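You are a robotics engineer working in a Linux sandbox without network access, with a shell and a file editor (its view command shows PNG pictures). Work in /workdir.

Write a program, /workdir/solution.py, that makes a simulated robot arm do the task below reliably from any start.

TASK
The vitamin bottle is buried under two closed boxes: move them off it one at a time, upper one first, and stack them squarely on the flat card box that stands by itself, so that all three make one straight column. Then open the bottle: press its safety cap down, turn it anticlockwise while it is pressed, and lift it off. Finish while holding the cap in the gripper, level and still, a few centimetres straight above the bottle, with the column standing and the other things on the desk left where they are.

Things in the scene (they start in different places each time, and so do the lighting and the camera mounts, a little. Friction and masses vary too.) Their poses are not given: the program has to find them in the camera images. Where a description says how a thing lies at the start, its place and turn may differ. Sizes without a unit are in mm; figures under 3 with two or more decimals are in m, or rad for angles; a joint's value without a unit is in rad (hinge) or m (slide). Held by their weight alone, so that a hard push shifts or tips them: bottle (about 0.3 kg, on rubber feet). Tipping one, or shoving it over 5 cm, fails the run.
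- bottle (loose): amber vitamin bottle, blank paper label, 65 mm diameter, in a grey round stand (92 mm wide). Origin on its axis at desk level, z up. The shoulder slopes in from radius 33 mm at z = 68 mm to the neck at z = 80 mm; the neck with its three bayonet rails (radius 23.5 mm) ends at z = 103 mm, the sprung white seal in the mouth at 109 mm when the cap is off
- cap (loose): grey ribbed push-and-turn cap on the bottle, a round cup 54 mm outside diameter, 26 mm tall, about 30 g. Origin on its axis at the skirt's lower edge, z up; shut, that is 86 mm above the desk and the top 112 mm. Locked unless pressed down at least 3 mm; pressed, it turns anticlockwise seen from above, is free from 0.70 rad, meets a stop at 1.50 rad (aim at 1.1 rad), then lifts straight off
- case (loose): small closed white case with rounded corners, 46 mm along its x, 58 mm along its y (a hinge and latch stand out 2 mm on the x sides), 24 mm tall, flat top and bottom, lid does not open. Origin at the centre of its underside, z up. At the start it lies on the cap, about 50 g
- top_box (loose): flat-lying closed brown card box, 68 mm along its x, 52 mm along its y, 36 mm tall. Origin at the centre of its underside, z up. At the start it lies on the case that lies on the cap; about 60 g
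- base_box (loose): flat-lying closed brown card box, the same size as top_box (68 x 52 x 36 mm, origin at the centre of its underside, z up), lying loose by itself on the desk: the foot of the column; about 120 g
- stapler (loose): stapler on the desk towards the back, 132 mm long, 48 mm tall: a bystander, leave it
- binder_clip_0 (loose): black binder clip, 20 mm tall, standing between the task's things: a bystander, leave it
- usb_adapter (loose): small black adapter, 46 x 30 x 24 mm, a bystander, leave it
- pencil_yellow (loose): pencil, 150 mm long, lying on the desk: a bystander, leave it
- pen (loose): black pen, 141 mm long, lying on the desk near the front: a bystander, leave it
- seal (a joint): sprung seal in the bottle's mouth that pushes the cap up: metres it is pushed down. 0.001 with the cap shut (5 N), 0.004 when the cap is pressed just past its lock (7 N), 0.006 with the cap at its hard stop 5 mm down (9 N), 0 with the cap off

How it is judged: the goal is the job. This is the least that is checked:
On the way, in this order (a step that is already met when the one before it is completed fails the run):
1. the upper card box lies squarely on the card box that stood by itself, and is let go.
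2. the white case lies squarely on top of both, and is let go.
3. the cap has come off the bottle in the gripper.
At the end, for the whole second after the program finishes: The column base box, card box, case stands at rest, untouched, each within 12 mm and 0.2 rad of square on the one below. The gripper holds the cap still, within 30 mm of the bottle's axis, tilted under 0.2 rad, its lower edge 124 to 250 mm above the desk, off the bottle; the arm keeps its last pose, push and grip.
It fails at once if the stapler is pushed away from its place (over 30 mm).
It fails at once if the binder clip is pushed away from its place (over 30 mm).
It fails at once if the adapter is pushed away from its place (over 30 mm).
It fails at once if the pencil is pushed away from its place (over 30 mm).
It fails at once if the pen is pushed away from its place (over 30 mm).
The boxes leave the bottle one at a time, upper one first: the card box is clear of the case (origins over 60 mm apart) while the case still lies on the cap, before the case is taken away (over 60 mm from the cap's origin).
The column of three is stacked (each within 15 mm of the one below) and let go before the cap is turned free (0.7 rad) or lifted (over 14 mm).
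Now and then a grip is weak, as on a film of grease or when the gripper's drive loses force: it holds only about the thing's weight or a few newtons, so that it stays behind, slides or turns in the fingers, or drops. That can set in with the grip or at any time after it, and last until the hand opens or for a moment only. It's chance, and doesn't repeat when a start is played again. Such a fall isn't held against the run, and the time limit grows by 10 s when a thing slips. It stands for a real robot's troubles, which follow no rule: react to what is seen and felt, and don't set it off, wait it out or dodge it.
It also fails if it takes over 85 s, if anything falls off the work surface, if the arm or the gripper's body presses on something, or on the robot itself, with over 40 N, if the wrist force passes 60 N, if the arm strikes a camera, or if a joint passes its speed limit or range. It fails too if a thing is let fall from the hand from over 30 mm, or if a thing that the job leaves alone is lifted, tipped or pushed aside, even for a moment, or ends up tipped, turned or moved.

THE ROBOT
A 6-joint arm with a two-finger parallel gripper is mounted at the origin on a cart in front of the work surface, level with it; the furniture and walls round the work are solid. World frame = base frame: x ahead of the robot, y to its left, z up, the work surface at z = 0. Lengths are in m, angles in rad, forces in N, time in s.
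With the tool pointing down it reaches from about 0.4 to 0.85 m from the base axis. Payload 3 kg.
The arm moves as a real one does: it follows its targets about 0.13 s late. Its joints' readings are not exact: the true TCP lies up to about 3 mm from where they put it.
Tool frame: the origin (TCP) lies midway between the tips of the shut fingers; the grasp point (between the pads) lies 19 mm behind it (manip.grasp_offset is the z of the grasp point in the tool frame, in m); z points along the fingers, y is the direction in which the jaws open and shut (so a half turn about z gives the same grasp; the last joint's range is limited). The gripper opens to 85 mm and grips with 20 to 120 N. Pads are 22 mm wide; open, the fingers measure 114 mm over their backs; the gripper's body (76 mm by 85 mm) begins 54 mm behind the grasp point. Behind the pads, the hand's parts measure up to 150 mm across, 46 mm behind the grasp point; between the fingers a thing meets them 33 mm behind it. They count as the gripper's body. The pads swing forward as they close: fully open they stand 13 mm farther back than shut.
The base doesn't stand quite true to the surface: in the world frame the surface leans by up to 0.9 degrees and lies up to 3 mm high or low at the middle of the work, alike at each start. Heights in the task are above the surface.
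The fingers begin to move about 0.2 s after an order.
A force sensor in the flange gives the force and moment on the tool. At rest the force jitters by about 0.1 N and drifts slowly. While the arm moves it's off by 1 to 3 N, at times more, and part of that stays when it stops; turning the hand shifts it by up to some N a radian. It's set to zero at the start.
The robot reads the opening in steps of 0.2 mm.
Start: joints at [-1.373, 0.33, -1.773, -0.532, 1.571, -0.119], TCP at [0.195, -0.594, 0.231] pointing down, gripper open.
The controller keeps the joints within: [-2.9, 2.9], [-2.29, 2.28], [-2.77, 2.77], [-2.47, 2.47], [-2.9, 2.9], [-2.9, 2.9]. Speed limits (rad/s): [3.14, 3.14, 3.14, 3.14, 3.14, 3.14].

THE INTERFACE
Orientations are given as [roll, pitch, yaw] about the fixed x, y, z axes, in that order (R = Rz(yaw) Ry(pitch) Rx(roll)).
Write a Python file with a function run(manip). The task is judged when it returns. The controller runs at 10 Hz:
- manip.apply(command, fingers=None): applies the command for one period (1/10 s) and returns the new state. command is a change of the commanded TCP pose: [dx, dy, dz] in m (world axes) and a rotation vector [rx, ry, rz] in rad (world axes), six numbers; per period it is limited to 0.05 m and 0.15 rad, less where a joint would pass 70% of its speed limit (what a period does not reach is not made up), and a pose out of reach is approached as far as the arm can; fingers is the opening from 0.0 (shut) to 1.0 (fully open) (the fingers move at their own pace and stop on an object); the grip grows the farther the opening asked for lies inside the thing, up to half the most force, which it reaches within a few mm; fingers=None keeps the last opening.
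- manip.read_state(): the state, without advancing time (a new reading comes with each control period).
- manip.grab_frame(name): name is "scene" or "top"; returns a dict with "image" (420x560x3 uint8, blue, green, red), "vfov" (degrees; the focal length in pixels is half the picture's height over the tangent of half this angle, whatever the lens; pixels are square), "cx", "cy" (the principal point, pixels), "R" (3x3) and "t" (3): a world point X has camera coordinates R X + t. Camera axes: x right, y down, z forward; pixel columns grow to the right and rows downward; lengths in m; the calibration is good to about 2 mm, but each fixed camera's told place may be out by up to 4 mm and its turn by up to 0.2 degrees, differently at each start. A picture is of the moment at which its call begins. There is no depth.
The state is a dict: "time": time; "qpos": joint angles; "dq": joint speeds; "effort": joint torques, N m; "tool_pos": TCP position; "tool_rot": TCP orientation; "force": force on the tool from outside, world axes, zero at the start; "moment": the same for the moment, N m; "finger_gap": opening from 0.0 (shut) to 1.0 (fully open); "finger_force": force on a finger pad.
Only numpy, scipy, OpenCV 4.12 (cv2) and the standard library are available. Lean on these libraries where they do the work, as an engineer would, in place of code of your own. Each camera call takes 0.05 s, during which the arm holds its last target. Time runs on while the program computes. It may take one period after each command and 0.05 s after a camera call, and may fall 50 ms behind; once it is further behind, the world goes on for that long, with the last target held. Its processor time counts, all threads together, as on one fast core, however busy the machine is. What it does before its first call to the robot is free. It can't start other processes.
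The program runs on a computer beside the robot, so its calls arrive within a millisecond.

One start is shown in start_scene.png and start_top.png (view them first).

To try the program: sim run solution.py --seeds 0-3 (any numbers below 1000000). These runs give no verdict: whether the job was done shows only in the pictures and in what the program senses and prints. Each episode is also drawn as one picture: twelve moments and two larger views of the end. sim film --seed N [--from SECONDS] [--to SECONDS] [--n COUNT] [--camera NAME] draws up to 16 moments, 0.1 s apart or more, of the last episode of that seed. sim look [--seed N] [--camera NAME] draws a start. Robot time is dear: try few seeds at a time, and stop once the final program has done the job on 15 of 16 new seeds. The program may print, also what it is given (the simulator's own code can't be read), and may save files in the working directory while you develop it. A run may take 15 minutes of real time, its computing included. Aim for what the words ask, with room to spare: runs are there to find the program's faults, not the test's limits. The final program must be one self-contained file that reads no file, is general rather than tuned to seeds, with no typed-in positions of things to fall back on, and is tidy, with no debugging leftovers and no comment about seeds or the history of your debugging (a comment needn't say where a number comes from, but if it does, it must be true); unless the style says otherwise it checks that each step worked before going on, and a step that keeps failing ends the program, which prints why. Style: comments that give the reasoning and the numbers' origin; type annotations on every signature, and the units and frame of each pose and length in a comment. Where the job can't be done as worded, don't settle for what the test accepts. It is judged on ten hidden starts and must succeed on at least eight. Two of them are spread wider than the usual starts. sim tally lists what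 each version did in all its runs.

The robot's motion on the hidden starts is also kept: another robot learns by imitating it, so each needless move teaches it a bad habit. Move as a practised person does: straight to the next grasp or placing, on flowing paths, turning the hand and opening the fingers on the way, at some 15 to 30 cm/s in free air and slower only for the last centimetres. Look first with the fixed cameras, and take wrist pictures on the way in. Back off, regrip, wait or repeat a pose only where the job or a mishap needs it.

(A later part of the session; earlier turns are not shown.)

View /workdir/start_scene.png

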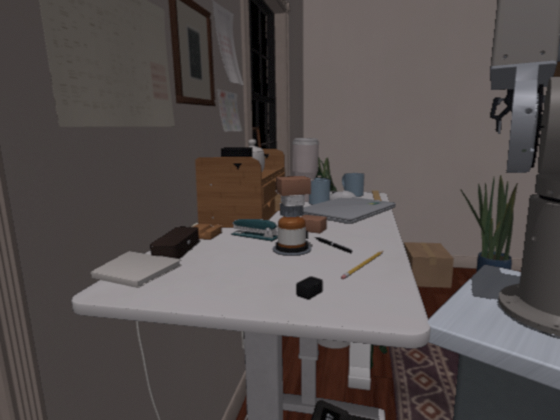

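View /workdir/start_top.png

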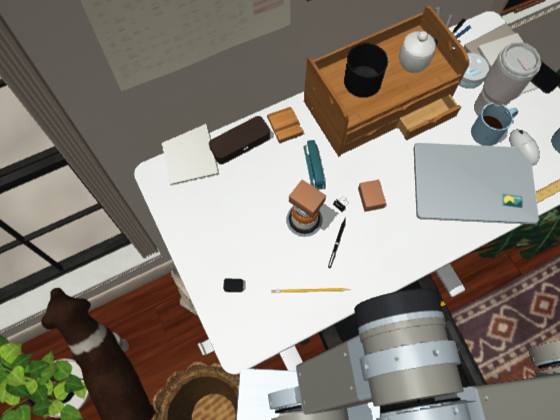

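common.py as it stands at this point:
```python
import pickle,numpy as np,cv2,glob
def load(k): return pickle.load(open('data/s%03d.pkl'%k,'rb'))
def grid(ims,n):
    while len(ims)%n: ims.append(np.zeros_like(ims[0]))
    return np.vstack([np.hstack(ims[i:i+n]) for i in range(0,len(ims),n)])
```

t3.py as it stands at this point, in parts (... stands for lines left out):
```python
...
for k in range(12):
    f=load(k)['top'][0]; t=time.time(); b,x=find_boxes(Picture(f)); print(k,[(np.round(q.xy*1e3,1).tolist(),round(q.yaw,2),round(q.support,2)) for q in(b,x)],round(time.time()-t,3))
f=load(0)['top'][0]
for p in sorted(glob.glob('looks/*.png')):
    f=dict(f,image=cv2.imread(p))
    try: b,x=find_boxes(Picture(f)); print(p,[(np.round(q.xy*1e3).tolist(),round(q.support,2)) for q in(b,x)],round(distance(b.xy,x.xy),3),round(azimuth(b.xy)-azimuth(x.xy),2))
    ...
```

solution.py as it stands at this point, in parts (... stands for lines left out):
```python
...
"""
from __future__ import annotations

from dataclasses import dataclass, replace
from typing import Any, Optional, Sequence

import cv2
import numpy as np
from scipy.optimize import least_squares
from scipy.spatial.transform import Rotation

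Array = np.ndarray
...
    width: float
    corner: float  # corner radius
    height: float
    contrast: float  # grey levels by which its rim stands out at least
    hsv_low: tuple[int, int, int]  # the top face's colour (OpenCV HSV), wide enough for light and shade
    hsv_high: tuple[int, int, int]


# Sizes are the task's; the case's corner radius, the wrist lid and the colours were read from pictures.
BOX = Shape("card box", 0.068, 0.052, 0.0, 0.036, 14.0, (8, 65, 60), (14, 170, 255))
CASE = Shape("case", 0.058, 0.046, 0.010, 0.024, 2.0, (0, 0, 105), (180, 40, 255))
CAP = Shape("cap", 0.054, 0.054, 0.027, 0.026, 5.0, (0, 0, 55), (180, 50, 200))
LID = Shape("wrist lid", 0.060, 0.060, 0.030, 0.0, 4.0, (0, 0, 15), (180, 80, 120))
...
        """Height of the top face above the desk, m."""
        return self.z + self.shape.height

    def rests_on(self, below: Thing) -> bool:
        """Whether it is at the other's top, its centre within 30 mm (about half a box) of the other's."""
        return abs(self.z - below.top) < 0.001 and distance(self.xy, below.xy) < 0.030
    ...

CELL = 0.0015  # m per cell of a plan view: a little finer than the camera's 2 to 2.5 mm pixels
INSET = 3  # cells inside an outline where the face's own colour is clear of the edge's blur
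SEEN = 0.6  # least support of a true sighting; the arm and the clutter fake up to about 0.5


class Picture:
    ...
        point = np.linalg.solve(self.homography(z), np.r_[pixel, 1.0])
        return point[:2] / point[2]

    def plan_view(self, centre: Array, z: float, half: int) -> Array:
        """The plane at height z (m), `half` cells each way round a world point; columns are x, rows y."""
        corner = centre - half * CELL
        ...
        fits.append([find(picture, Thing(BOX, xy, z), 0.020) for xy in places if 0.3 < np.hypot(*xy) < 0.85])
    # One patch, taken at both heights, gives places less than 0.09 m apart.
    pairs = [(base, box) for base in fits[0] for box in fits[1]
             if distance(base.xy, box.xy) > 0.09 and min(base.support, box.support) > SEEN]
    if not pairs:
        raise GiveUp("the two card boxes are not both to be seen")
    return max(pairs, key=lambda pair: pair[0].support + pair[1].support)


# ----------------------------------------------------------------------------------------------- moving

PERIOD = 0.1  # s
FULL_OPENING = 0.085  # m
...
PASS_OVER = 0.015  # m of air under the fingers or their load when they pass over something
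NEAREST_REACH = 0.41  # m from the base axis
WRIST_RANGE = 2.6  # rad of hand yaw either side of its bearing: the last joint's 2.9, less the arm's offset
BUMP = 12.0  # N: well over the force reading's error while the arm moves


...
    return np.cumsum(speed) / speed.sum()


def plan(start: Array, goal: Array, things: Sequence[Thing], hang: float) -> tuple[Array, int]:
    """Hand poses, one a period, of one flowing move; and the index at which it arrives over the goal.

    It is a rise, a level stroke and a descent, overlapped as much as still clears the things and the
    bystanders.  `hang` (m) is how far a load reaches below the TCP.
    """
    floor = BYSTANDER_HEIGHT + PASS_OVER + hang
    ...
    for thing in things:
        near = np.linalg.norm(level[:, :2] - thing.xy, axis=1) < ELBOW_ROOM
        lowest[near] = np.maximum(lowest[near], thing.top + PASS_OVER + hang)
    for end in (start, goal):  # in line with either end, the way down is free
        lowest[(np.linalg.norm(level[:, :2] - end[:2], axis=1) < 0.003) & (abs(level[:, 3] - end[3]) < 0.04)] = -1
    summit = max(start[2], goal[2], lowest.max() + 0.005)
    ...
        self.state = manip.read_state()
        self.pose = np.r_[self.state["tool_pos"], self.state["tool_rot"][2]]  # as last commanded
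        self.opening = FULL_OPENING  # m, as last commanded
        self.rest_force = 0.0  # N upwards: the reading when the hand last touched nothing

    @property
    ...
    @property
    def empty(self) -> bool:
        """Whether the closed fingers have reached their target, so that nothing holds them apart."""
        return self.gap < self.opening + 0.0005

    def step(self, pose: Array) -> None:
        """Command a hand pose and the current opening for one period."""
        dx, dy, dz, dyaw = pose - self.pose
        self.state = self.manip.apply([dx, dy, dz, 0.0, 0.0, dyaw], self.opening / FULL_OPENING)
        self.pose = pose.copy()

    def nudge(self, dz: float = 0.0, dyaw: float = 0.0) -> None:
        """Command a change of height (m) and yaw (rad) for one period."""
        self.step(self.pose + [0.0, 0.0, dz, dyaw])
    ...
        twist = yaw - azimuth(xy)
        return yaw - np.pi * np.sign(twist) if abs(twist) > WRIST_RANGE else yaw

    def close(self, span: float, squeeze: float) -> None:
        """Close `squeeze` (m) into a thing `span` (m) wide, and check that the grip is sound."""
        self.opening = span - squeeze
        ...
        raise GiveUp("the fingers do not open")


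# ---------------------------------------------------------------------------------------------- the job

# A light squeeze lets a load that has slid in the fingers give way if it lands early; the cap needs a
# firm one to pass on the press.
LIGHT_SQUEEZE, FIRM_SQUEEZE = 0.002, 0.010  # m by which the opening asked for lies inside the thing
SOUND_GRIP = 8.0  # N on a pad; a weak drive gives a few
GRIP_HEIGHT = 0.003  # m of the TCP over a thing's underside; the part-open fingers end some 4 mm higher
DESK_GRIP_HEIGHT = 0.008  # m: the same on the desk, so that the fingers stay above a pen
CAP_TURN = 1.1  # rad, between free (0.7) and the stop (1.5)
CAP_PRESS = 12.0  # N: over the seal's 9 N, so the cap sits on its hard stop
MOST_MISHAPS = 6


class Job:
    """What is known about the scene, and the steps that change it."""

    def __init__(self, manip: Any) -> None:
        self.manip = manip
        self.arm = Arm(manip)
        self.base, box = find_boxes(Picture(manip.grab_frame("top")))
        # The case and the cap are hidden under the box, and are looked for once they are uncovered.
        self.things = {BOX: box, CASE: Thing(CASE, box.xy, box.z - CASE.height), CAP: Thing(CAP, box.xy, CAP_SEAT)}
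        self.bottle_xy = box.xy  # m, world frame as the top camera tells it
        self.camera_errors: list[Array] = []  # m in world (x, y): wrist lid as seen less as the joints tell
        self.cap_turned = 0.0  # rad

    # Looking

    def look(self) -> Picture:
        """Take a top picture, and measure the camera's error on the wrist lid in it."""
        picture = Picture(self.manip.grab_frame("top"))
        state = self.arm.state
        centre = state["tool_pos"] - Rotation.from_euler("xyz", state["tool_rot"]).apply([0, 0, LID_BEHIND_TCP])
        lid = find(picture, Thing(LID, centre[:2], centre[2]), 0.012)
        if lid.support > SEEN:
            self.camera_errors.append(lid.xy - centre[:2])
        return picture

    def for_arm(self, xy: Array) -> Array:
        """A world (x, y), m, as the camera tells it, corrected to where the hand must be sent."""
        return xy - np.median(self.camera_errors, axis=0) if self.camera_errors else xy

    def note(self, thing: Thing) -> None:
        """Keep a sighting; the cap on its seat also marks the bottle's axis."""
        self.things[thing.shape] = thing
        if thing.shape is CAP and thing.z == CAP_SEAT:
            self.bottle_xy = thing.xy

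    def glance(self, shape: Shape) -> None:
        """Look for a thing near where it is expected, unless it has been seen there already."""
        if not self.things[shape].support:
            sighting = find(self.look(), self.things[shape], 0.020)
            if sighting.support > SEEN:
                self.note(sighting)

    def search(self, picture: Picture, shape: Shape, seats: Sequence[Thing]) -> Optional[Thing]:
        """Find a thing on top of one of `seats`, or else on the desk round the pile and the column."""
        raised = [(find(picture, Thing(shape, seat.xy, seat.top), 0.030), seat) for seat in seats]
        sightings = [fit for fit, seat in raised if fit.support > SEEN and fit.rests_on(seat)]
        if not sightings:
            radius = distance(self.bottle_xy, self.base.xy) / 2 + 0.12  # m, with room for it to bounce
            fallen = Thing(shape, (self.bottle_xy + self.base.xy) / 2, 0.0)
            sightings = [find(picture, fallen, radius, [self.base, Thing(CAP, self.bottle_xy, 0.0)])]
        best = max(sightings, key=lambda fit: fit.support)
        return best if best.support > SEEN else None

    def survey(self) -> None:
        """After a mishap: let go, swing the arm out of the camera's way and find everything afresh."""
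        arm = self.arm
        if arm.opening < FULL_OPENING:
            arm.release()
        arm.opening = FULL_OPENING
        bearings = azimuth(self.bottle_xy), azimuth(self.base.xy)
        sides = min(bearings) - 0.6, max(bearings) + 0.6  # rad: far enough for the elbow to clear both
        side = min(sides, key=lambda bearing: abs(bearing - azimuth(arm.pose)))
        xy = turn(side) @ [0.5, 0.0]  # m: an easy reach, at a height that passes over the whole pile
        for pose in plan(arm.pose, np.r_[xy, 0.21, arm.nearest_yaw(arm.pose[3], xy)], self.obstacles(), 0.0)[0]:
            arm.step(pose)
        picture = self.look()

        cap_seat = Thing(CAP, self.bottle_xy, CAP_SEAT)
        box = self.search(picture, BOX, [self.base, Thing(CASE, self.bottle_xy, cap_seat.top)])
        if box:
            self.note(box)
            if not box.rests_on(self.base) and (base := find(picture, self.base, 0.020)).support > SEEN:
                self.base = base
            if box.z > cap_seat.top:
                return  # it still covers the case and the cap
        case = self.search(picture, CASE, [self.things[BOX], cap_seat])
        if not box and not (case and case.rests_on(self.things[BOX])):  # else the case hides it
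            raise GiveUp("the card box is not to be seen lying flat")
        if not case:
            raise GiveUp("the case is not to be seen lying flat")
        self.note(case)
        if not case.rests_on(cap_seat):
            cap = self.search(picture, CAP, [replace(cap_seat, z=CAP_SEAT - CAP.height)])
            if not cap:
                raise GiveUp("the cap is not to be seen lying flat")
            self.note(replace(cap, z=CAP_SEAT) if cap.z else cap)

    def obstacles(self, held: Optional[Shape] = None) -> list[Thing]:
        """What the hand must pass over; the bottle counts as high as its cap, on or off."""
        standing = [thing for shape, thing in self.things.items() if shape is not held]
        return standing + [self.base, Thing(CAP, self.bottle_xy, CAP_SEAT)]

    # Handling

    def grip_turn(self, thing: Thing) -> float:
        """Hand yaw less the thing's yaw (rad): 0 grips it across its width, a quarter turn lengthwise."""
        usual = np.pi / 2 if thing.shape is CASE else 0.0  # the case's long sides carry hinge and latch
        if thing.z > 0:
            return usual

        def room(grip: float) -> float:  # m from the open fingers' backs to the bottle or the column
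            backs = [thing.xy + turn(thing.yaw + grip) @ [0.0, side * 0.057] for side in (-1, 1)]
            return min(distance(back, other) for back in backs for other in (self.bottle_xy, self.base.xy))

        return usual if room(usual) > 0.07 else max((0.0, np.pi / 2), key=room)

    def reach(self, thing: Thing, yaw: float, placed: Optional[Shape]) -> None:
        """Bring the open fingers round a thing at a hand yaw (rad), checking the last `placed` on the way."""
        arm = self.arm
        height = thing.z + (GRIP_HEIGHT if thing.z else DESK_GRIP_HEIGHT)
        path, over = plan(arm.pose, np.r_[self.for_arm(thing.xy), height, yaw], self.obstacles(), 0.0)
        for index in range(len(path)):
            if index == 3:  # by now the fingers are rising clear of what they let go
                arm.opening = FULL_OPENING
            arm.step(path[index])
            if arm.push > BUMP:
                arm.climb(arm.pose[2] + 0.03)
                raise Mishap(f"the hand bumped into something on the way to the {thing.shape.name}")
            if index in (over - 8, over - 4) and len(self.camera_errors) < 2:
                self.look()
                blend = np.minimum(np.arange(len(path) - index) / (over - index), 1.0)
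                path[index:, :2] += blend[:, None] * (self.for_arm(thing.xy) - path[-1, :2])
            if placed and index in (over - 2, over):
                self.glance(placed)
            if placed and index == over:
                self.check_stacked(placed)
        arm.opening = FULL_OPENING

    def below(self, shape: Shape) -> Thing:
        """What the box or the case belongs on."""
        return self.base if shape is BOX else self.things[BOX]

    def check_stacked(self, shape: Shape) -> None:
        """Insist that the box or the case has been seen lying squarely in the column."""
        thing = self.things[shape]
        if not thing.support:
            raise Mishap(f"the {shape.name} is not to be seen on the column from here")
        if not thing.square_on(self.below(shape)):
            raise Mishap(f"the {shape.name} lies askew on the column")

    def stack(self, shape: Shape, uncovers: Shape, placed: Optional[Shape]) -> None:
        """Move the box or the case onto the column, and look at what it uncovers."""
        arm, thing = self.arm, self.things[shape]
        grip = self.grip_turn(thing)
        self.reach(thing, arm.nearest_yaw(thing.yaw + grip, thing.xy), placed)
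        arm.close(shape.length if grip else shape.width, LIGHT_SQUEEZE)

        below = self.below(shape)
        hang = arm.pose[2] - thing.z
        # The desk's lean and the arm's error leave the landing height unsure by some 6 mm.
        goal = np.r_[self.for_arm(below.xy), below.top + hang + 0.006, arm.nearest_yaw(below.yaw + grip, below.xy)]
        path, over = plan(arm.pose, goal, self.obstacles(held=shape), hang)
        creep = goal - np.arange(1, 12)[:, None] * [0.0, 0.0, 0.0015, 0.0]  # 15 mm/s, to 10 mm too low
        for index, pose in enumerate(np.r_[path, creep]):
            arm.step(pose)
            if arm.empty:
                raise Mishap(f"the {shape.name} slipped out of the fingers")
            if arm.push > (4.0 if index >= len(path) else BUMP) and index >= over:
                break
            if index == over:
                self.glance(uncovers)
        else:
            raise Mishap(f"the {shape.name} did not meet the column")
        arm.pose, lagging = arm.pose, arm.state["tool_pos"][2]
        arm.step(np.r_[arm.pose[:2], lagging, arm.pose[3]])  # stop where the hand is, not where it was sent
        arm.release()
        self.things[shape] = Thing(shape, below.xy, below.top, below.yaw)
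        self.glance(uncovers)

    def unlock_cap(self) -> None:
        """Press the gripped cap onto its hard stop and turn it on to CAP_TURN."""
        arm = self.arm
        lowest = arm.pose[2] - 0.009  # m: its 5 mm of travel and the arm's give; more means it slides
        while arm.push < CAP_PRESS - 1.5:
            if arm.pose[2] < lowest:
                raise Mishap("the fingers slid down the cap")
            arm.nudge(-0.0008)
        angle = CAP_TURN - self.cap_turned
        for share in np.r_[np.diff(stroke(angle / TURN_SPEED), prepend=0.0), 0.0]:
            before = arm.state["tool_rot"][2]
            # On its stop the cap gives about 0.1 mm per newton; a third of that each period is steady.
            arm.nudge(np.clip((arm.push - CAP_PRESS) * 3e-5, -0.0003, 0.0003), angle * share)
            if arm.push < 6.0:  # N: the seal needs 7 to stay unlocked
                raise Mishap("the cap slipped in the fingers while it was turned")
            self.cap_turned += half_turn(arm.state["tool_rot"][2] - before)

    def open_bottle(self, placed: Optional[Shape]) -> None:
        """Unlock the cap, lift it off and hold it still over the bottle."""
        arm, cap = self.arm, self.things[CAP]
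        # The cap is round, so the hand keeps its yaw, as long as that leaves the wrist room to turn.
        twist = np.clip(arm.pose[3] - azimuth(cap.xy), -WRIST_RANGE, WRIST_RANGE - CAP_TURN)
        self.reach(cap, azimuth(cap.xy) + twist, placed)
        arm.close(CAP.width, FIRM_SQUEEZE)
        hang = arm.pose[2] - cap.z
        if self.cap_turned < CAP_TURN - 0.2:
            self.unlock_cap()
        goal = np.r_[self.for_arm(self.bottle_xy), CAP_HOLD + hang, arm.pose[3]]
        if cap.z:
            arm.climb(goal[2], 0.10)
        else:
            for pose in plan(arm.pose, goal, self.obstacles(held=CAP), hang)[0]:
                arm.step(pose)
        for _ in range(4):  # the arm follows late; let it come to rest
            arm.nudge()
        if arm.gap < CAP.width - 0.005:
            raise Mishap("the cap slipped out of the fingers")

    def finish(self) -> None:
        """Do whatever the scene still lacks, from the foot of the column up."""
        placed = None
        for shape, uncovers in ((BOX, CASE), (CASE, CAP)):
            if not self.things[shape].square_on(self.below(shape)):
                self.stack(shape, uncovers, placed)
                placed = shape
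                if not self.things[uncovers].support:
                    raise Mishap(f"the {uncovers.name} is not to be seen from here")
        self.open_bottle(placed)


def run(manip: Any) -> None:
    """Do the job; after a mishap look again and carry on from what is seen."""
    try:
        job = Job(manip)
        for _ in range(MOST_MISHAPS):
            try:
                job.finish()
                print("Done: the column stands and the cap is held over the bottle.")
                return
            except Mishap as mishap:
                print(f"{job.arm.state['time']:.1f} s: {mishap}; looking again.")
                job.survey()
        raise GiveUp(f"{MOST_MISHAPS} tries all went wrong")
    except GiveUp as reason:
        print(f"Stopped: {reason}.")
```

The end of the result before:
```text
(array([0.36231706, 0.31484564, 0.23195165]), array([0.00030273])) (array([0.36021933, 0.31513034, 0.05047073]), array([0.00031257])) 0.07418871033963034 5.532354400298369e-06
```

```bash
cd /workdir; cat > fk2.py <<'E'
from solution import *; from common import *
log,fr=pickle.load(open('e0r.pkl','rb')); log2,fr2,_=pickle.load(open('logs/a_62279.pkl','rb'))
def links(s):
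    q=s['qpos']; z=s['tool_pos'][2]
    e=np.array([.36*np.sin(q[1]),0,.28+.36*np.cos(q[1])]); w=e+.315*np.array([np.sin(q[1]-q[2]),0,np.cos(q[1]-q[2])]); h=w+[.23,0,0]
    Y=np.array([0,1.,0]);Z=np.array([0,0,1.])
    L=[(e+.15*Y,e-.055*Y,.072),(e-.015*Y,w-.015*Y,.045),(w+.09*Y,w-.085*Y,.05),(w+.074*Y,h+.074*Y,.04),(h+.074*Y+.065*Z,h+.074*Y-.1*Z,.04),(h+.074*Y-.1*Z,h+.074*Y-.22*Z,.075)]
    R=Rotation.from_euler('z',q[0]); out=[]
    for a,b,r in L:
        d=(b-a)/np.linalg.norm(b-a); u=np.cross(d,[.3,.5,.8]);u/=np.linalg.norm(u);v=np.cross(d,u);A=np.linspace(0,6.283,12,endpoint=False)
        ring=r*(np.outer(np.cos(A),u)+np.outer(np.sin(A),v)); out.append(R.apply(np.r_[a+ring,b+ring]))
    return out
ims=[]
for s,f in [(fr[i][1],fr[i][2]) for i in (5,8,13,16,34,44)]+[(fr2[i][1],fr2[i][2]) for i in(3,4,5)]:
    P=Picture(f); im=P.image.copy()
    for X in links(s):
        h=np.c_[X,np.ones(len(X))]@P.projection.T; cv2.polylines(im,[cv2.convexHull((h[:,:2]/h[:,2:]).astype(np.int32))],True,(0,255,0))
    ims.append(im)
cv2.imwrite('v.png',grid(ims,3))
E
python3 fk2.py
```

View /workdir/v.png

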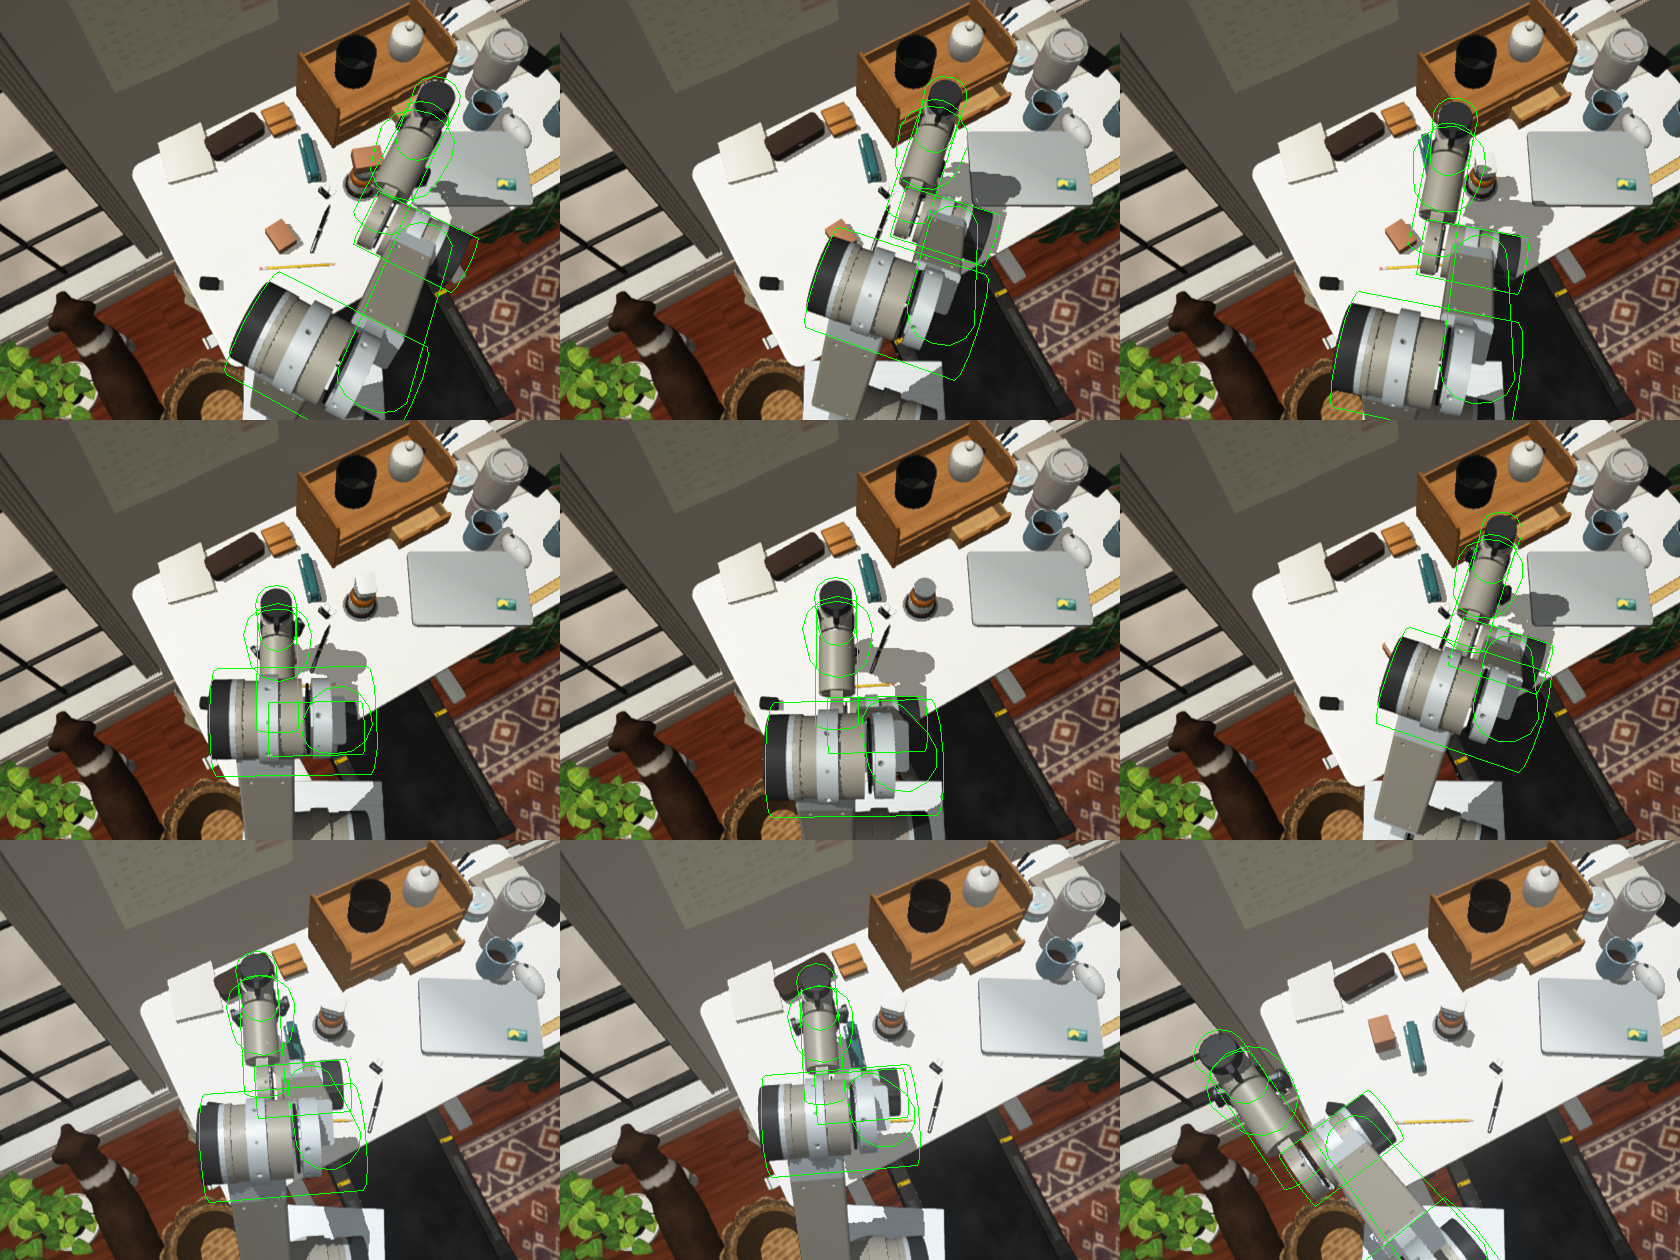

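```bash
cd /workdir; python3 - <<'E'
s=open('solution.py').read()
def rep(a,b,n=1):
    global s
    assert s.count(a)>=1,a
    s=s.replace(a,b)
def between(a,b,new):
    global s
    i=s.index(a); j=s.index(b,i) if b else len(s); s=s[:i]+new+s[j:]

rep("from scipy.spatial.transform","from scipy.spatial import cKDTree\nfrom scipy.spatial.transform")
rep('''    contrast: float  # grey levels by which its rim stands out at least
''','''    contrast: float  # grey levels by which its rim stands out at least
    seen: float  # least share of its outline that a true sighting shows
''')
rep("14.0, (8","14.0, 0.6, (8"); rep("2.0, (0, 0, 105)","2.0, 0.35, (0, 0, 105)"); rep("5.0, (0","5.0, 0.6, (0"); rep("4.0, (0","4.0, 0.6, (0")
rep("were read from pictures.\nBOX","were read from pictures.\n# The case's far edges can vanish against the white desk, so its near ones must be enough.\nBOX")
rep("SEEN = 0.6  # least support of a true sighting; the arm and the clutter fake up to about 0.5\n","")
rep('''    def rests_on(''','''    @property
    def seen(self) -> bool:
        """Whether a picture showed it there."""
        return self.support >= self.shape.seen

    def rests_on(''')
rep("min(base.support, box.support) > SEEN","base.seen and box.seen")
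rep('''    def plan_view(''','''    def pixels(self, points: Array) -> Array:
        """Where world points (m, one to a row) appear."""
        seen = points @ self.projection[:, :3].T + self.projection[:, 3]
        return (seen[:, :2] / seen[:, 2:]).astype(np.float32)

    def plan_view(''')
rep('''# ----------------------------------------------------------------------------------------------- moving
''','''class Organiser:
    """The wooden desk organiser, the only tall thing near enough for the hand to hit."""
    HEIGHT = 0.20  # m, read from a picture

    def __init__(self, picture: Picture, boxes: Sequence[Thing]) -> None:
        wood = cv2.inRange(cv2.cvtColor(picture.image, cv2.COLOR_BGR2HSV), (7, 55, 15), (20, 255, 255))
        covered = np.zeros_like(wood)  # by the boxes and the bottle, which are brown too
        for box in boxes:
            rim = box.xy + 1.2 * CELL * outline(BOX)[0] @ turn(box.yaw).T
            prism = np.vstack([np.c_[rim, np.full(len(rim), z)] for z in (0.0, box.top)])
            cv2.fillConvexPoly(covered, cv2.convexHull(picture.pixels(prism)).astype(np.int32), 255)
        wood = cv2.morphologyEx(wood & ~covered, cv2.MORPH_OPEN, np.ones((5, 5), np.uint8))
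        _, labels, stats, centres = cv2.connectedComponentsWithStats(wood)
        # The floor is as large and as brown, but lies on the robot's side of the work.
        reach = np.mean([box.xy[0] for box in boxes])
        beyond = [k for k in range(1, len(stats)) if picture.on_plane(centres[k], 0.0)[0] > reach]
        body = (labels == max(beyond, key=lambda k: stats[k, cv2.CC_STAT_AREA], default=-1)).astype(np.uint8)
        body |= covered & cv2.dilate(body, np.ones((15, 15), np.uint8))  # the pile may hide its corner
        # Seen from above and in front, the near outline of the patch is where it stands on the desk.
        rims, _ = cv2.findContours(body, cv2.RETR_EXTERNAL, cv2.CHAIN_APPROX_NONE)
        foot = [picture.on_plane(pixel, 0.0) for rim in rims for pixel in rim[::2, 0]]
        self.foot = cKDTree(np.reshape(foot, (-1, 2)))

    def room(self, poses: Array) -> Array:
        """Level gap (m) between it and the open hand, at one hand pose or at each of several."""
        jaws = np.stack([-np.sin(poses[..., 3]), np.cos(poses[..., 3])], axis=-1)
        # From above the hand is its body and a linkage on each side, 150 mm over all: (offset, radius), m.
        discs = (0.0, 0.043), (-0.03, 0.025), (0.03, 0.025), (-0.055, 0.022), (0.055, 0.022)
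        return np.min([self.foot.query(poses[..., :2] + at * jaws)[0] - radius for at, radius in discs], axis=0)


def arm_cylinders(pose: Array) -> list[Array]:
    """World points (m) round the ends of the cylinders that enclose the arm at a hand pose.

    The link lengths are fitted to the joint readings, the thicknesses read from top pictures.
    """
    upper, fore, wrist_link, offset = 0.36, 0.315, 0.23, 0.074  # m; the hand runs `offset` left of the arm
    radius = np.hypot(pose[0], pose[1])
    # In the arm's own frame: x along it, y to its left, z up.
    left, up = np.array([0.0, 1.0, 0.0]), np.array([0.0, 0.0, 1.0])
    tcp = np.array([np.sqrt(radius ** 2 - offset ** 2), offset, pose[2]])
    shoulder, wrist = 0.28 * up, tcp + [-wrist_link, -offset, 0.23]
    span = np.linalg.norm(wrist - shoulder)
    lift = (np.arctan2(wrist[2] - shoulder[2], wrist[0])
            + np.arccos(np.clip((upper ** 2 + span ** 2 - fore ** 2) / (2 * upper * span), -1, 1)))
    elbow = shoulder + upper * np.array([np.cos(lift), 0.0, np.sin(lift)])
    parts = [(elbow + 0.15 * left, elbow - 0.02 * left, 0.066), (elbow, wrist, 0.042),
             (wrist + 0.09 * left, wrist - 0.085 * left, 0.046), (wrist + offset * left, tcp + 0.23 * up, 0.036),
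             (tcp + LID_BEHIND_TCP * up, tcp + 0.1 * up, 0.040), (tcp + 0.1 * up, tcp, 0.075)]
    to_world = np.eye(3)
    to_world[:2, :2] = turn(azimuth(pose) - np.arcsin(offset / radius))
    angles = np.arange(12) * np.pi / 6
    circle = np.c_[np.cos(angles), np.sin(angles)]
    cylinders = []
    for one_end, other_end, thickness in parts:
        ring = thickness * circle @ np.linalg.svd((other_end - one_end)[None])[2][1:]
        cylinders.append(np.r_[one_end + ring, other_end + ring] @ to_world.T)
    return cylinders


def view_margin(picture: Picture, pose: Array, thing: Thing) -> float:
    """Pixels between a thing's top face and the arm at a hand pose; negative if the arm hides some of it."""
    size = (thing.shape.length + thing.shape.width) / 4  # m, its mean radius
    centre, rim = picture.pixels(np.r_[thing.xy, thing.top] + np.array([[0, 0, 0], [0, size, 0]]))
    inside = max(cv2.pointPolygonTest(cv2.convexHull(picture.pixels(cylinder)), centre.tolist(), True)
                 for cylinder in arm_cylinders(pose))
    return -inside - float(np.linalg.norm(rim - centre))


# ----------------------------------------------------------------------------------------------- moving
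''')
rep("def plan(start: Array, goal: Array, things: Sequence[Thing], hang: float) -> tuple[Array, int]:","def plan(start: Array, goal: Array, things: Sequence[Thing], organiser: Organiser,\n         hang: float) -> tuple[Array, int]:")
rep('''as still clears the things and the
    bystanders.  `hang`''','''as still clears the things, the
    bystanders and the organiser.  `hang`''')
rep('''    for end in (start, goal):  # in line''','''    # The organiser is passed over if the way there is tighter than both ends, or all but touches it.
    room = organiser.room(level)
    lowest[room < min(0.008, room[0] - 0.002, room[-1] - 0.002)] = organiser.HEIGHT
    for end in (start, goal):  # in line''')
rep("    # The organiser is passed over if the way there is tighter than both ends, or all but touches it.\n","    # The hand goes over the organiser where it would all but touch it, and come closer than at either end.\n")
rep('''        self.rest_force = 0.0''','''        self.recent_forces: deque[float] = deque(maxlen=6)  # N upwards
        self.rest_force = 0.0''')
rep("from dataclasses","from collections import deque\nfrom dataclasses")
rep("return self.gap < self.opening + 0.0005",'return self.gap < self.opening + 0.0003 and self.state["finger_force"] < 1.0')
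rep("        self.pose = pose.copy()\n",'        self.pose = pose.copy()\n        self.recent_forces.append(self.state["force"][2])\n')
between("    def close(","# ---------------------------------------------------------------------------------------------- the job",'''    def close(self, shape: Shape) -> None:
        """Close firmly on a thing, and check that the grip is sound and lies along one of its sides."""
        self.rest_force = float(np.median(self.recent_forces))
        self.opening = shape.width - 0.006  # m: the force is full a few mm inside the thing
        for _ in range(10):  # the fingers start 0.2 s late and need 0.3 s
            before = self.gap
            self.nudge()
            fits = min(abs(self.gap - shape.width), abs(self.gap - shape.length)) < 0.005
            if fits and self.state["finger_force"] > SOUND_GRIP and abs(self.gap - before) < 0.010:
                return
        raise Mishap(f"the grip on the {shape.name} is " + ("empty" if self.empty else "weak or askew"))

    def release(self) -> None:
        """Stop pressing and open by 8 mm a side: clear of the arm's sway, and of the neighbours."""
        held = self.gap
        self.opening = min(held + 0.016, FULL_OPENING)
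        stop = np.r_[self.pose[:2], max(self.pose[2], self.state["tool_pos"][2]), self.pose[3]]
        for _ in range(8):
            self.step(stop)
            if self.gap > (held + self.opening) / 2 - 0.001:
                return
        raise GiveUp("the fingers do not open")


''')
rep("BUMP = 12.0","SOUND_GRIP = 20.0  # N on a pad; a firm grip gives about 60, a weak drive a few\nBUMP = 12.0")
between("# A light squeeze","GRIP_HEIGHT =","")
between("class Job:","def run(",'''class Job:
    """What is known about the scene, and the steps that change it."""

    def __init__(self, manip: Any) -> None:
        self.manip = manip
        self.arm = Arm(manip)
        self.first = Picture(manip.grab_frame("top"))
        self.base, box = find_boxes(self.first)
        self.organiser = Organiser(self.first, (self.base, box))
        # The case and the cap are hidden under the box, and are looked for once they are uncovered.
        self.things = {BOX: box, CASE: Thing(CASE, box.xy, box.z - CASE.height), CAP: Thing(CAP, box.xy, CAP_SEAT)}
        self.bottle = self.things[CAP]  # the cap's seat: it stands for the bottle, open or shut
        self.camera_errors: list[Array] = []  # m in world (x, y): wrist lid as seen less as the joints tell
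        self.cap_turned = 0.0  # rad

    # Looking

    def look(self) -> Picture:
        """Take a top picture, and measure the camera's error on the wrist lid in it."""
        picture = Picture(self.manip.grab_frame("top"))
        state = self.arm.state
        centre = state["tool_pos"] - Rotation.from_euler("xyz", state["tool_rot"]).apply([0, 0, LID_BEHIND_TCP])
        lid = find(picture, Thing(LID, centre[:2], centre[2]), 0.012)
        if lid.seen:
            self.camera_errors.append(lid.xy - centre[:2])
        return picture

    def for_arm(self, xy: Array) -> Array:
        """A world (x, y), m, as the camera tells it, corrected to where the hand must be sent."""
        return xy - np.median(self.camera_errors, axis=0) if self.camera_errors else xy

    def note(self, thing: Thing) -> None:
        """Keep a sighting; the cap on its seat also marks the bottle's axis."""
        self.things[thing.shape] = thing
        if thing.shape is CAP and thing.z == CAP_SEAT:
            self.bottle = thing

    def best_moment(self, path: Array, shape: Shape) -> int:
        """The index of the hand pose in `path` after which the arm is farthest from hiding a thing."""
        margins = [view_margin(self.first, pose, self.things[shape]) for pose in path]
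        return min(int(np.argmax(margins)) + 1, len(path) - 1)  # the arm is a period behind

    def glance(self, shape: Shape) -> None:
        """Look for a thing near where it is expected, unless it has been seen or the arm hides it."""
        thing = self.things[shape]
        if not thing.seen and view_margin(self.first, self.arm.state["tool_pos"], thing) > 0:
            sighting = find(self.look(), thing, 0.020)
            if sighting.seen:
                self.note(sighting)

    def search(self, picture: Picture, shape: Shape, seats: Sequence[Thing]) -> Optional[Thing]:
        """Find a thing on top of one of `seats`, or else on the desk round the pile and the column."""
        raised = [(find(picture, Thing(shape, seat.xy, seat.top), 0.030), seat) for seat in seats]
        sightings = [fit for fit, seat in raised if fit.seen and fit.rests_on(seat)]
        if not sightings:
            radius = distance(self.bottle.xy, self.base.xy) / 2 + 0.12  # m, with room for it to bounce
            fallen = Thing(shape, (self.bottle.xy + self.base.xy) / 2, 0.0)
            sightings = [find(picture, fallen, radius, [self.base, self.bottle])]
        best = max(sightings, key=lambda fit: fit.support)
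        return best if best.seen else None

    def step_aside(self) -> None:
        """Let go, and swing the arm the shorter way until it hides neither the pile nor the column."""
        arm = self.arm
        if arm.opening < FULL_OPENING:
            arm.release()
        sites = (self.base, self.bottle)
        for swing in sorted(np.arange(-16, 17) * 0.1, key=abs):
            xy = turn(azimuth(arm.pose) + swing) @ [0.5, 0.0]  # m: an easy reach
            goal = np.r_[xy, 0.21, arm.nearest_yaw(arm.pose[3], xy)]  # m: high over the whole pile
            if min(view_margin(self.first, goal, site) for site in sites) > 35:  # pixels: room for a fallen thing
                break
        for pose in self.route(goal)[0]:
            arm.step(pose)

    def survey(self) -> None:
        """After a mishap, find everything afresh."""
        self.step_aside()
        picture = self.look()
        box = self.search(picture, BOX, [self.base, Thing(CASE, self.bottle.xy, self.bottle.top)])
        if box:
            self.note(box)
            if not box.rests_on(self.base) and (base := find(picture, self.base, 0.020)).seen:
                self.base = base
            if box.z > self.bottle.top:
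                return  # it still covers the case and the cap
        case = self.search(picture, CASE, [self.things[BOX], self.bottle])
        if not box and not (case and case.rests_on(self.things[BOX])):  # else the case hides it
            raise GiveUp("the card box is not to be seen lying flat")
        if not case:
            raise GiveUp("the case is not to be seen lying flat")
        self.note(case)
        if not case.rests_on(self.bottle):
            cap = self.search(picture, CAP, [replace(self.bottle, z=CAP_SEAT - CAP.height)])
            if not cap:
                raise GiveUp("the cap is not to be seen lying flat")
            self.note(replace(cap, z=CAP_SEAT) if cap.z else cap)

    # Handling

    def route(self, goal: Array, held: Optional[Thing] = None) -> tuple[Array, int]:
        """Plan from the present hand pose to `goal`, past all that is known to stand about."""
        things = [self.base, self.bottle, *self.things.values()]
        hang = 0.0
        if held:
            hang = self.arm.pose[2] - held.z
            # The fingers first rise to the top of their load: if it stays behind it is not dragged along.
            things = [replace(held, z=held.z - PASS_OVER - hang) if thing is held else thing for thing in things]
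        return plan(self.arm.pose, goal, things, self.organiser, hang)

    def below(self, shape: Shape) -> Thing:
        """What the box or the case belongs on."""
        return self.base if shape is BOX else self.things[BOX]

    def choose_grip(self, thing: Thing) -> float:
        """Hand yaw less the thing's yaw (rad): 0 grips it across its width, a quarter turn lengthwise."""
        def room(grip: float) -> float:  # m round the hand where it picks up and where it sets down
            gaps = [float(self.organiser.room(np.r_[site.xy, 0.0, site.yaw + grip]))
                    for site in (thing, self.below(thing.shape))]
            if not thing.z:  # on the desk the bottle and the column, some 40 mm in radius, are in the way too
                sides = [thing.xy + turn(thing.yaw + grip) @ [0.0, side] for side in (-0.07, 0.07)]
                gaps += [distance(side, other.xy) - 0.040 for side in sides for other in (self.bottle, self.base)]
            return min(gaps)

        usual = np.pi / 2 if thing.shape is CASE else 0.0  # the case's long sides carry hinge and latch
        grip = usual if room(usual) > 0.012 else max((0.0, np.pi / 2), key=room)
        if room(grip) < -0.015:  # m: more than the part-closed hand is narrower
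            raise GiveUp(f"there is no room for the hand to move the {thing.shape.name}")
        return grip

    def grasp(self, thing: Thing, yaw: float, placed: Optional[Shape]) -> None:
        """Go and grip a thing at a hand yaw (rad), checking on the way what was `placed` last."""
        arm = self.arm
        height = thing.z + (GRIP_HEIGHT if thing.z else DESK_GRIP_HEIGHT)
        path, over = self.route(np.r_[self.for_arm(thing.xy), height, yaw])
        check = self.best_moment(path[:-1], placed) if placed else None
        for index in range(len(path) - 1):
            # Open fully once the fingers are rising clear of what they let go, and of the organiser.
            if index >= over - 5 or (index >= 3 and self.organiser.room(path[index]) > 0.005):
                arm.opening = FULL_OPENING
            arm.step(path[index])
            if arm.push > BUMP:
                arm.climb(arm.pose[2] + 0.03)
                raise Mishap(f"the hand bumped into something on the way to the {thing.shape.name}")
            if index in (over - 8, over - 5, over - 2) and len(self.camera_errors) < 2:
                self.look()
                blend = np.minimum(np.arange(len(path) - index) / (over - index), 1.0)
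                path[index:, :2] += blend[:, None] * (self.for_arm(thing.xy) - path[-1, :2])
            if index == check:
                self.check_stacked(placed)
        arm.close(thing.shape)  # ordered while the arm still settles, as the fingers start late

    def check_stacked(self, shape: Shape) -> None:
        """Insist on seeing the box or the case lie squarely in the column."""
        self.glance(shape)
        if not self.things[shape].seen:
            raise Mishap(f"the {shape.name} is not to be seen on the column from here")
        if not self.things[shape].square_on(self.below(shape)):
            raise Mishap(f"the {shape.name} lies askew on the column")

    def stack(self, shape: Shape, uncovers: Shape, placed: Optional[Shape]) -> None:
        """Move the box or the case onto the column, and look at what it uncovers."""
        arm, thing = self.arm, self.things[shape]
        self.grasp(thing, arm.nearest_yaw(thing.yaw + self.choose_grip(thing), thing.xy), placed)
        grip = np.pi / 2 if arm.gap > (shape.length + shape.width) / 2 + 0.001 else 0.0  # as the fingers tell
        # The pads sink in 1 mm under a firm grip, so this leaves about 20 N: ample for 60 g, yet a load
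        # that has slid in the fingers and lands early gives way before the wrist is overloaded.
        arm.opening = arm.gap + 0.0002

        below = self.below(shape)
        # The desk's lean and the arm's error leave the landing height unsure by some 6 mm.
        height = below.top + arm.pose[2] - thing.z + 0.006
        goal = np.r_[self.for_arm(below.xy), height, arm.nearest_yaw(below.yaw + grip, below.xy)]
        path, over = self.route(goal, held=thing)
        creep = goal - np.arange(1, 12)[:, None] * [0.0, 0.0, 0.0015, 0.0]  # 15 mm/s, to 10 mm too low
        # The pause while the fingers open is the time to look, unless the arm is then in the way.
        hidden = view_margin(self.first, creep[-1], self.things[uncovers]) <= 0
        early = self.best_moment(path, uncovers) if hidden else None
        for index, pose in enumerate(np.r_[path, creep]):
            arm.step(pose)
            if arm.empty:
                raise Mishap(f"the {shape.name} slipped out of the fingers")
            if index < over - 3 and arm.push > BUMP:
                raise GiveUp(f"the hand bumped into something while it carried the {shape.name}")
            if arm.push > (TOUCH if index >= len(path) else BUMP):
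                break
            if index == early:
                self.glance(uncovers)
        arm.release()
        self.things[shape] = Thing(shape, below.xy, below.top, below.yaw)
        self.glance(uncovers)

    def unlock_cap(self) -> None:
        """Press the gripped cap onto its hard stop and turn it on to CAP_TURN."""
        arm = self.arm
        lowest = arm.pose[2] - 0.010  # m: its 5 mm of travel and the arm's lag; more means that it slides
        while arm.push < CAP_PRESS - 1.5:
            if arm.pose[2] < lowest:
                raise Mishap("the fingers slid down the cap")
            arm.nudge(-0.0008)
        angle = CAP_TURN - self.cap_turned
        for share in np.r_[np.diff(stroke(angle / TURN_SPEED), prepend=0.0), 0.0]:
            before = arm.state["tool_rot"][2]
            # On its stop the arm gives about 0.1 mm per newton; a third of that each period is steady.
            arm.nudge(np.clip((arm.push - CAP_PRESS) * 3e-5, -0.0003, 0.0003), angle * share)
            if arm.push < 6.0:  # N: the seal needs 7 to stay unlocked
                raise Mishap("the cap slipped in the fingers while it was turned")
            self.cap_turned += half_turn(arm.state["tool_rot"][2] - before)

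    def cap_yaw(self, cap: Thing) -> float:
        """The hand yaw (rad) nearest the present one that leaves wrist and hand room for the whole turn."""
        def cost(yaw: float) -> float:
            sweep = np.array([np.r_[cap.xy, 0.0, yaw + turned] for turned in np.linspace(0, CAP_TURN, 6)])
            return abs(yaw - self.arm.pose[3]) + 1000 * max(0.012 - self.organiser.room(sweep).min(), 0.0)

        yaws = self.arm.pose[3] + np.arange(-30, 31) * 0.1
        twists = yaws - azimuth(cap.xy)
        return min(yaws[(twists > -WRIST_RANGE) & (twists < WRIST_RANGE - CAP_TURN)], key=cost)

    def open_bottle(self, placed: Optional[Shape]) -> None:
        """Unlock the cap, lift it off and hold it still over the bottle."""
        arm, cap = self.arm, self.things[CAP]
        self.grasp(cap, self.cap_yaw(cap), placed)
        height = CAP_HOLD + arm.pose[2] - cap.z
        if self.cap_turned < CAP_TURN - 0.2:
            self.unlock_cap()
        if cap.z:
            arm.climb(height, 0.10)
        else:
            for pose in self.route(np.r_[self.for_arm(self.bottle.xy), height, arm.pose[3]], held=cap)[0]:
                arm.step(pose)
        for _ in range(4):  # the arm follows late; let it come to rest
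            arm.nudge()
        if arm.gap < CAP.width - 0.004:
            raise Mishap("the cap slipped out of the fingers")

    def finish(self) -> None:
        """Do whatever the scene still lacks, from the foot of the column up."""
        placed = None
        for shape, uncovers in ((BOX, CASE), (CASE, CAP)):
            if not self.things[shape].square_on(self.below(shape)):
                self.stack(shape, uncovers, placed)
                placed = shape
                if not self.things[uncovers].seen:
                    raise Mishap(f"the {uncovers.name} is not to be seen from here")
        self.open_bottle(placed)


''')
rep("CAP_TURN = 1.1","TOUCH = 4.0  # N: over the force reading's error at a creep\nCAP_TURN = 1.1")
open('solution.py','w').write(s)
E
cat > t8.py <<'E'
from solution import *; from common import *; import glob,time
fs=[('d%d'%k,load(k)['top'][0]) for k in range(12)]
f0=fs[0][1]; fs+=[(p[7:10],dict(f0,image=cv2.imread(p))) for p in sorted(glob.glob('looks/*.png'))]
for n,f in fs:
    P=Picture(f); b,x=find_boxes(P); t=time.time(); O=Organiser(P,(b,x)); t1=time.time()-t
    case=Thing(CASE,x.xy,.112); cap=Thing(CAP,x.xy,.086); box2=Thing(BOX,b.xy,.036); case2=Thing(CASE,b.xy,.072)
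    H=lambda t,z: np.r_[t.xy,z,0]
    m=lambda a,g,T,t: max(view_margin(P,p,t) for p in plan(a,g,T,O,0)[0])
    t=time.time()
    r=[m(H(x,.139),H(b,.045),[x],case),m(H(b,.039),H(x,.115),[case,box2],box2),m(H(x,.115),H(b,.081),[case,box2],cap),m(H(b,.075),H(x,.089),[cap,case2],case2)]
    print(n,np.round(r).astype(int).tolist(),'foot',O.foot.data[O.foot.query([.6,-.03])[1]].round(3),'room',[int(1e3*O.room(np.r_[t.xy,0,t.yaw+g])) for t in(b,x) for g in(0,1.571)],round(t1,3),round((time.time()-t)/4,3), '<<<' if min(r)<=2 else '')
E
python3 t8.py
```

```text
d0 [25, 63, 19, 62] foot [ 0.713 -0.056] room [171, 179, 198, 166] 0.006 0.004 
d1 [91, 35, 94, 40] foot [ 0.713 -0.059] room [239, 269, 266, 236] 0.006 0.005 
d2 [31, 27, 29, 29] foot [ 0.706 -0.051] room [223, 196, 325, 297] 0.006 0.004 
d3 [60, 14, 53, 17] foot [ 0.714 -0.058] room [226, 251, 32, 66] 0.007 0.004 
d4 [23, 3, 18, 5] foot [ 0.706 -0.056] room [229, 260, 130, 100] 0.006 0.004 
d5 [18, 64, 12, 66] foot [ 0.714 -0.061] room [234, 203, 152, 119] 0.006 0.004 
d6 [44, 29, 44, 39] foot [ 0.711 -0.054] room [136, 143, 158, 163] 0.006 0.004 
d7 [19, 34, 12, 40] foot [ 0.717 -0.053] room [98, 65, 254, 222] 0.006 0.004 
d8 [38, 97, 34, 88] foot [ 0.711 -0.057] room [136, 140, 218, 252] 0.018 0.005 
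d9 [48, 32, 48, 41] foot [ 0.716 -0.06 ] room [53, 80, 264, 287] 0.007 0.004 
d10 [37, 53, 26, 51] foot [ 0.713 -0.052] room [108, 135, 95, 104] 0.007 0.004 
d11 [85, 36, 79, 33] foot [ 0.705 -0.059] room [250, 239, 115, 92] 0.007 0.005 
100 [27, 72, 19, 68] foot [ 0.715 -0.021] room [119, 150, 223, 191] 0.006 0.004 
101 [41, 56, 41, 66] foot [ 0.712 -0.024] room [72, 86, 323, 292] 0.006 0.004 
102 [32, 34, 29, 33] foot [ 0.72  -0.072] room [171, 197, 65, 33] 0.007 0.004 
103 [56, 27, 55, 36] foot [ 0.698 -0.032] room [147, 180, 256, 223] 0.006 0.004 
104 [66, 40, 58, 39] foot [ 0.725 -0.064] room [215, 248, 87, 115] 0.007 0.005 
105 [56, 42, 53, 40] foot [ 0.737 -0.048] room [240, 274, 122, 88] 0.007 0.004 
106 [74, 30, 72, 37] foot [ 0.709 -0.027] room [101, 74, 271, 237] 0.007 0.004 
107 [48, 55, 42, 47] foot [ 0.704 -0.053] room [223, 246, 168, 140] 0.007 0.004 
108 [56, 41, 50, 38] foot [ 0.711 -0.066] room [188, 156, 158, 125] 0.007 0.004 
109 [26, 26, 23, 32] foot [ 0.698 -0.048] room [72, 79, 250, 216] 0.006 0.004 
110 [8, 24, 2, 29] foot [ 0.677 -0.029] room [11, -3, 207, 233] 0.007 0.004 <<<
111 [19, 19, 18, 20] foot [ 0.708 -0.066] room [213, 195, 175, 209] 0.008 0.004 
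112 [58, 58, 49, 52] foot [ 0.704 -0.061] room [240, 274, 142, 176] 0.007 0.004 
113 [71, 42, 62, 40] foot [ 0.733 -0.037] room [242, 216, 125, 158] 0.006 0.004 
114 [27, 22, 24, 24] foot [ 0.719 -0.051] room [231, 199, 248, 243] 0.007 0.004 
115 [53, 82, 52, 91] foot [ 0.704 -0.053] room [93, 87, 352, 385] 0.007 0.005 
116 [74, 80, 67, 83] foot [ 0.709 -0.027] room [348, 341, 118, 91] 0.008 0.006 
117 [0, 18, -2, 23] foot [ 0.711 -0.069] room [78, 105, 191, 180] 0.008 0.004 <<<
118 [51, 72, 47, 83] foot [ 0.71  -0.035] room [76, 74, 258, 224] 0.007 0.005 
119 [52, 22, 45, 19] foot [ 0.715 -0.024] room [170, 160, 8, 40] 0.007 0.004 
120 [36, 86, 30, 81] foot [ 0.736 -0.021] room [297, 263, 161, 188] 0.006 0.004 
121 [77, 44, 71, 40] foot [ 0.721 -0.013] room [249, 280, 147, 181] 0.006 0.004 
122 [46, 58, 35, 54] foot [ 0.733 -0.021] room [192, 195, 128, 161] 0.006 0.004 
123 [128, 109, 120, 116] foot [ 0.739 -0.037] room [221, 254, 368, 334] 0.007 0.006 
124 [52, 55, 48, 66] foot [ 0.69  -0.066] room [20, 0, 176, 148] 0.007 0.004 
125 [69, 64, 59, 67] foot [ 0.732 -0.077] room [233, 235, 36, 10] 0.007 0.005 
126 [43, 76, 36, 74] foot [ 0.742 -0.019] room [228, 194, 111, 141] 0.007 0.004 
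127 [70, 47, 63, 42] foot [ 0.737 -0.061] room [278, 311, 109, 137] 0.007 0.004 
128 [64, 56, 60, 65] foot [ 0.751 -0.024] room [193, 197, 294, 293] 0.006 0.005 
129 [80, 46, 80, 52] foot [ 0.704 -0.035] room [128, 158, 354, 340] 0.007 0.005 
130 [101, 59, 96, 65] foot [ 0.751 -0.013] room [237, 270, 321, 315] 0.007 0.005 
131 [50, 108, 45, 101] foot [ 0.731 -0.056] room [330, 296, 195, 212] 0.006 0.005 
132 [72, 8, 73, 13] foot [ 0.739 -0.027] room [274, 254, 114, 146] 0.007 0.004 
133 [51, 61, 46, 53] foot [ 0.718 -0.035] room [293, 318, 166, 189] 0.006 0.004 
134 [44, 18, 37, 28] foot [ 0.696 -0.069] room [83, 49, 117, 149] 0.007 0.004 
135 [47, 29, 42, 26] foot [ 0.734 -0.043] room [194, 160, 107, 77] 0.023 0.004 
136 [56, 113, 52, 108] foot [ 0.725 -0.04 ] room [221, 251, 214, 220] 0.007 0.005 
137 [43, 52, 39, 51] foot [ 0.734 -0.043] room [295, 261, 213, 183] 0.007 0.004 
138 [25, 39, 21, 41] foot [ 0.715 -0.035] room [168, 195, 167, 199] 0.006 0.004 
139 [-12, 32, -9, 37] foot [ 0.668 -0.035] room [-16, -4, 176, 145] 0.007 0.004 <<<
```

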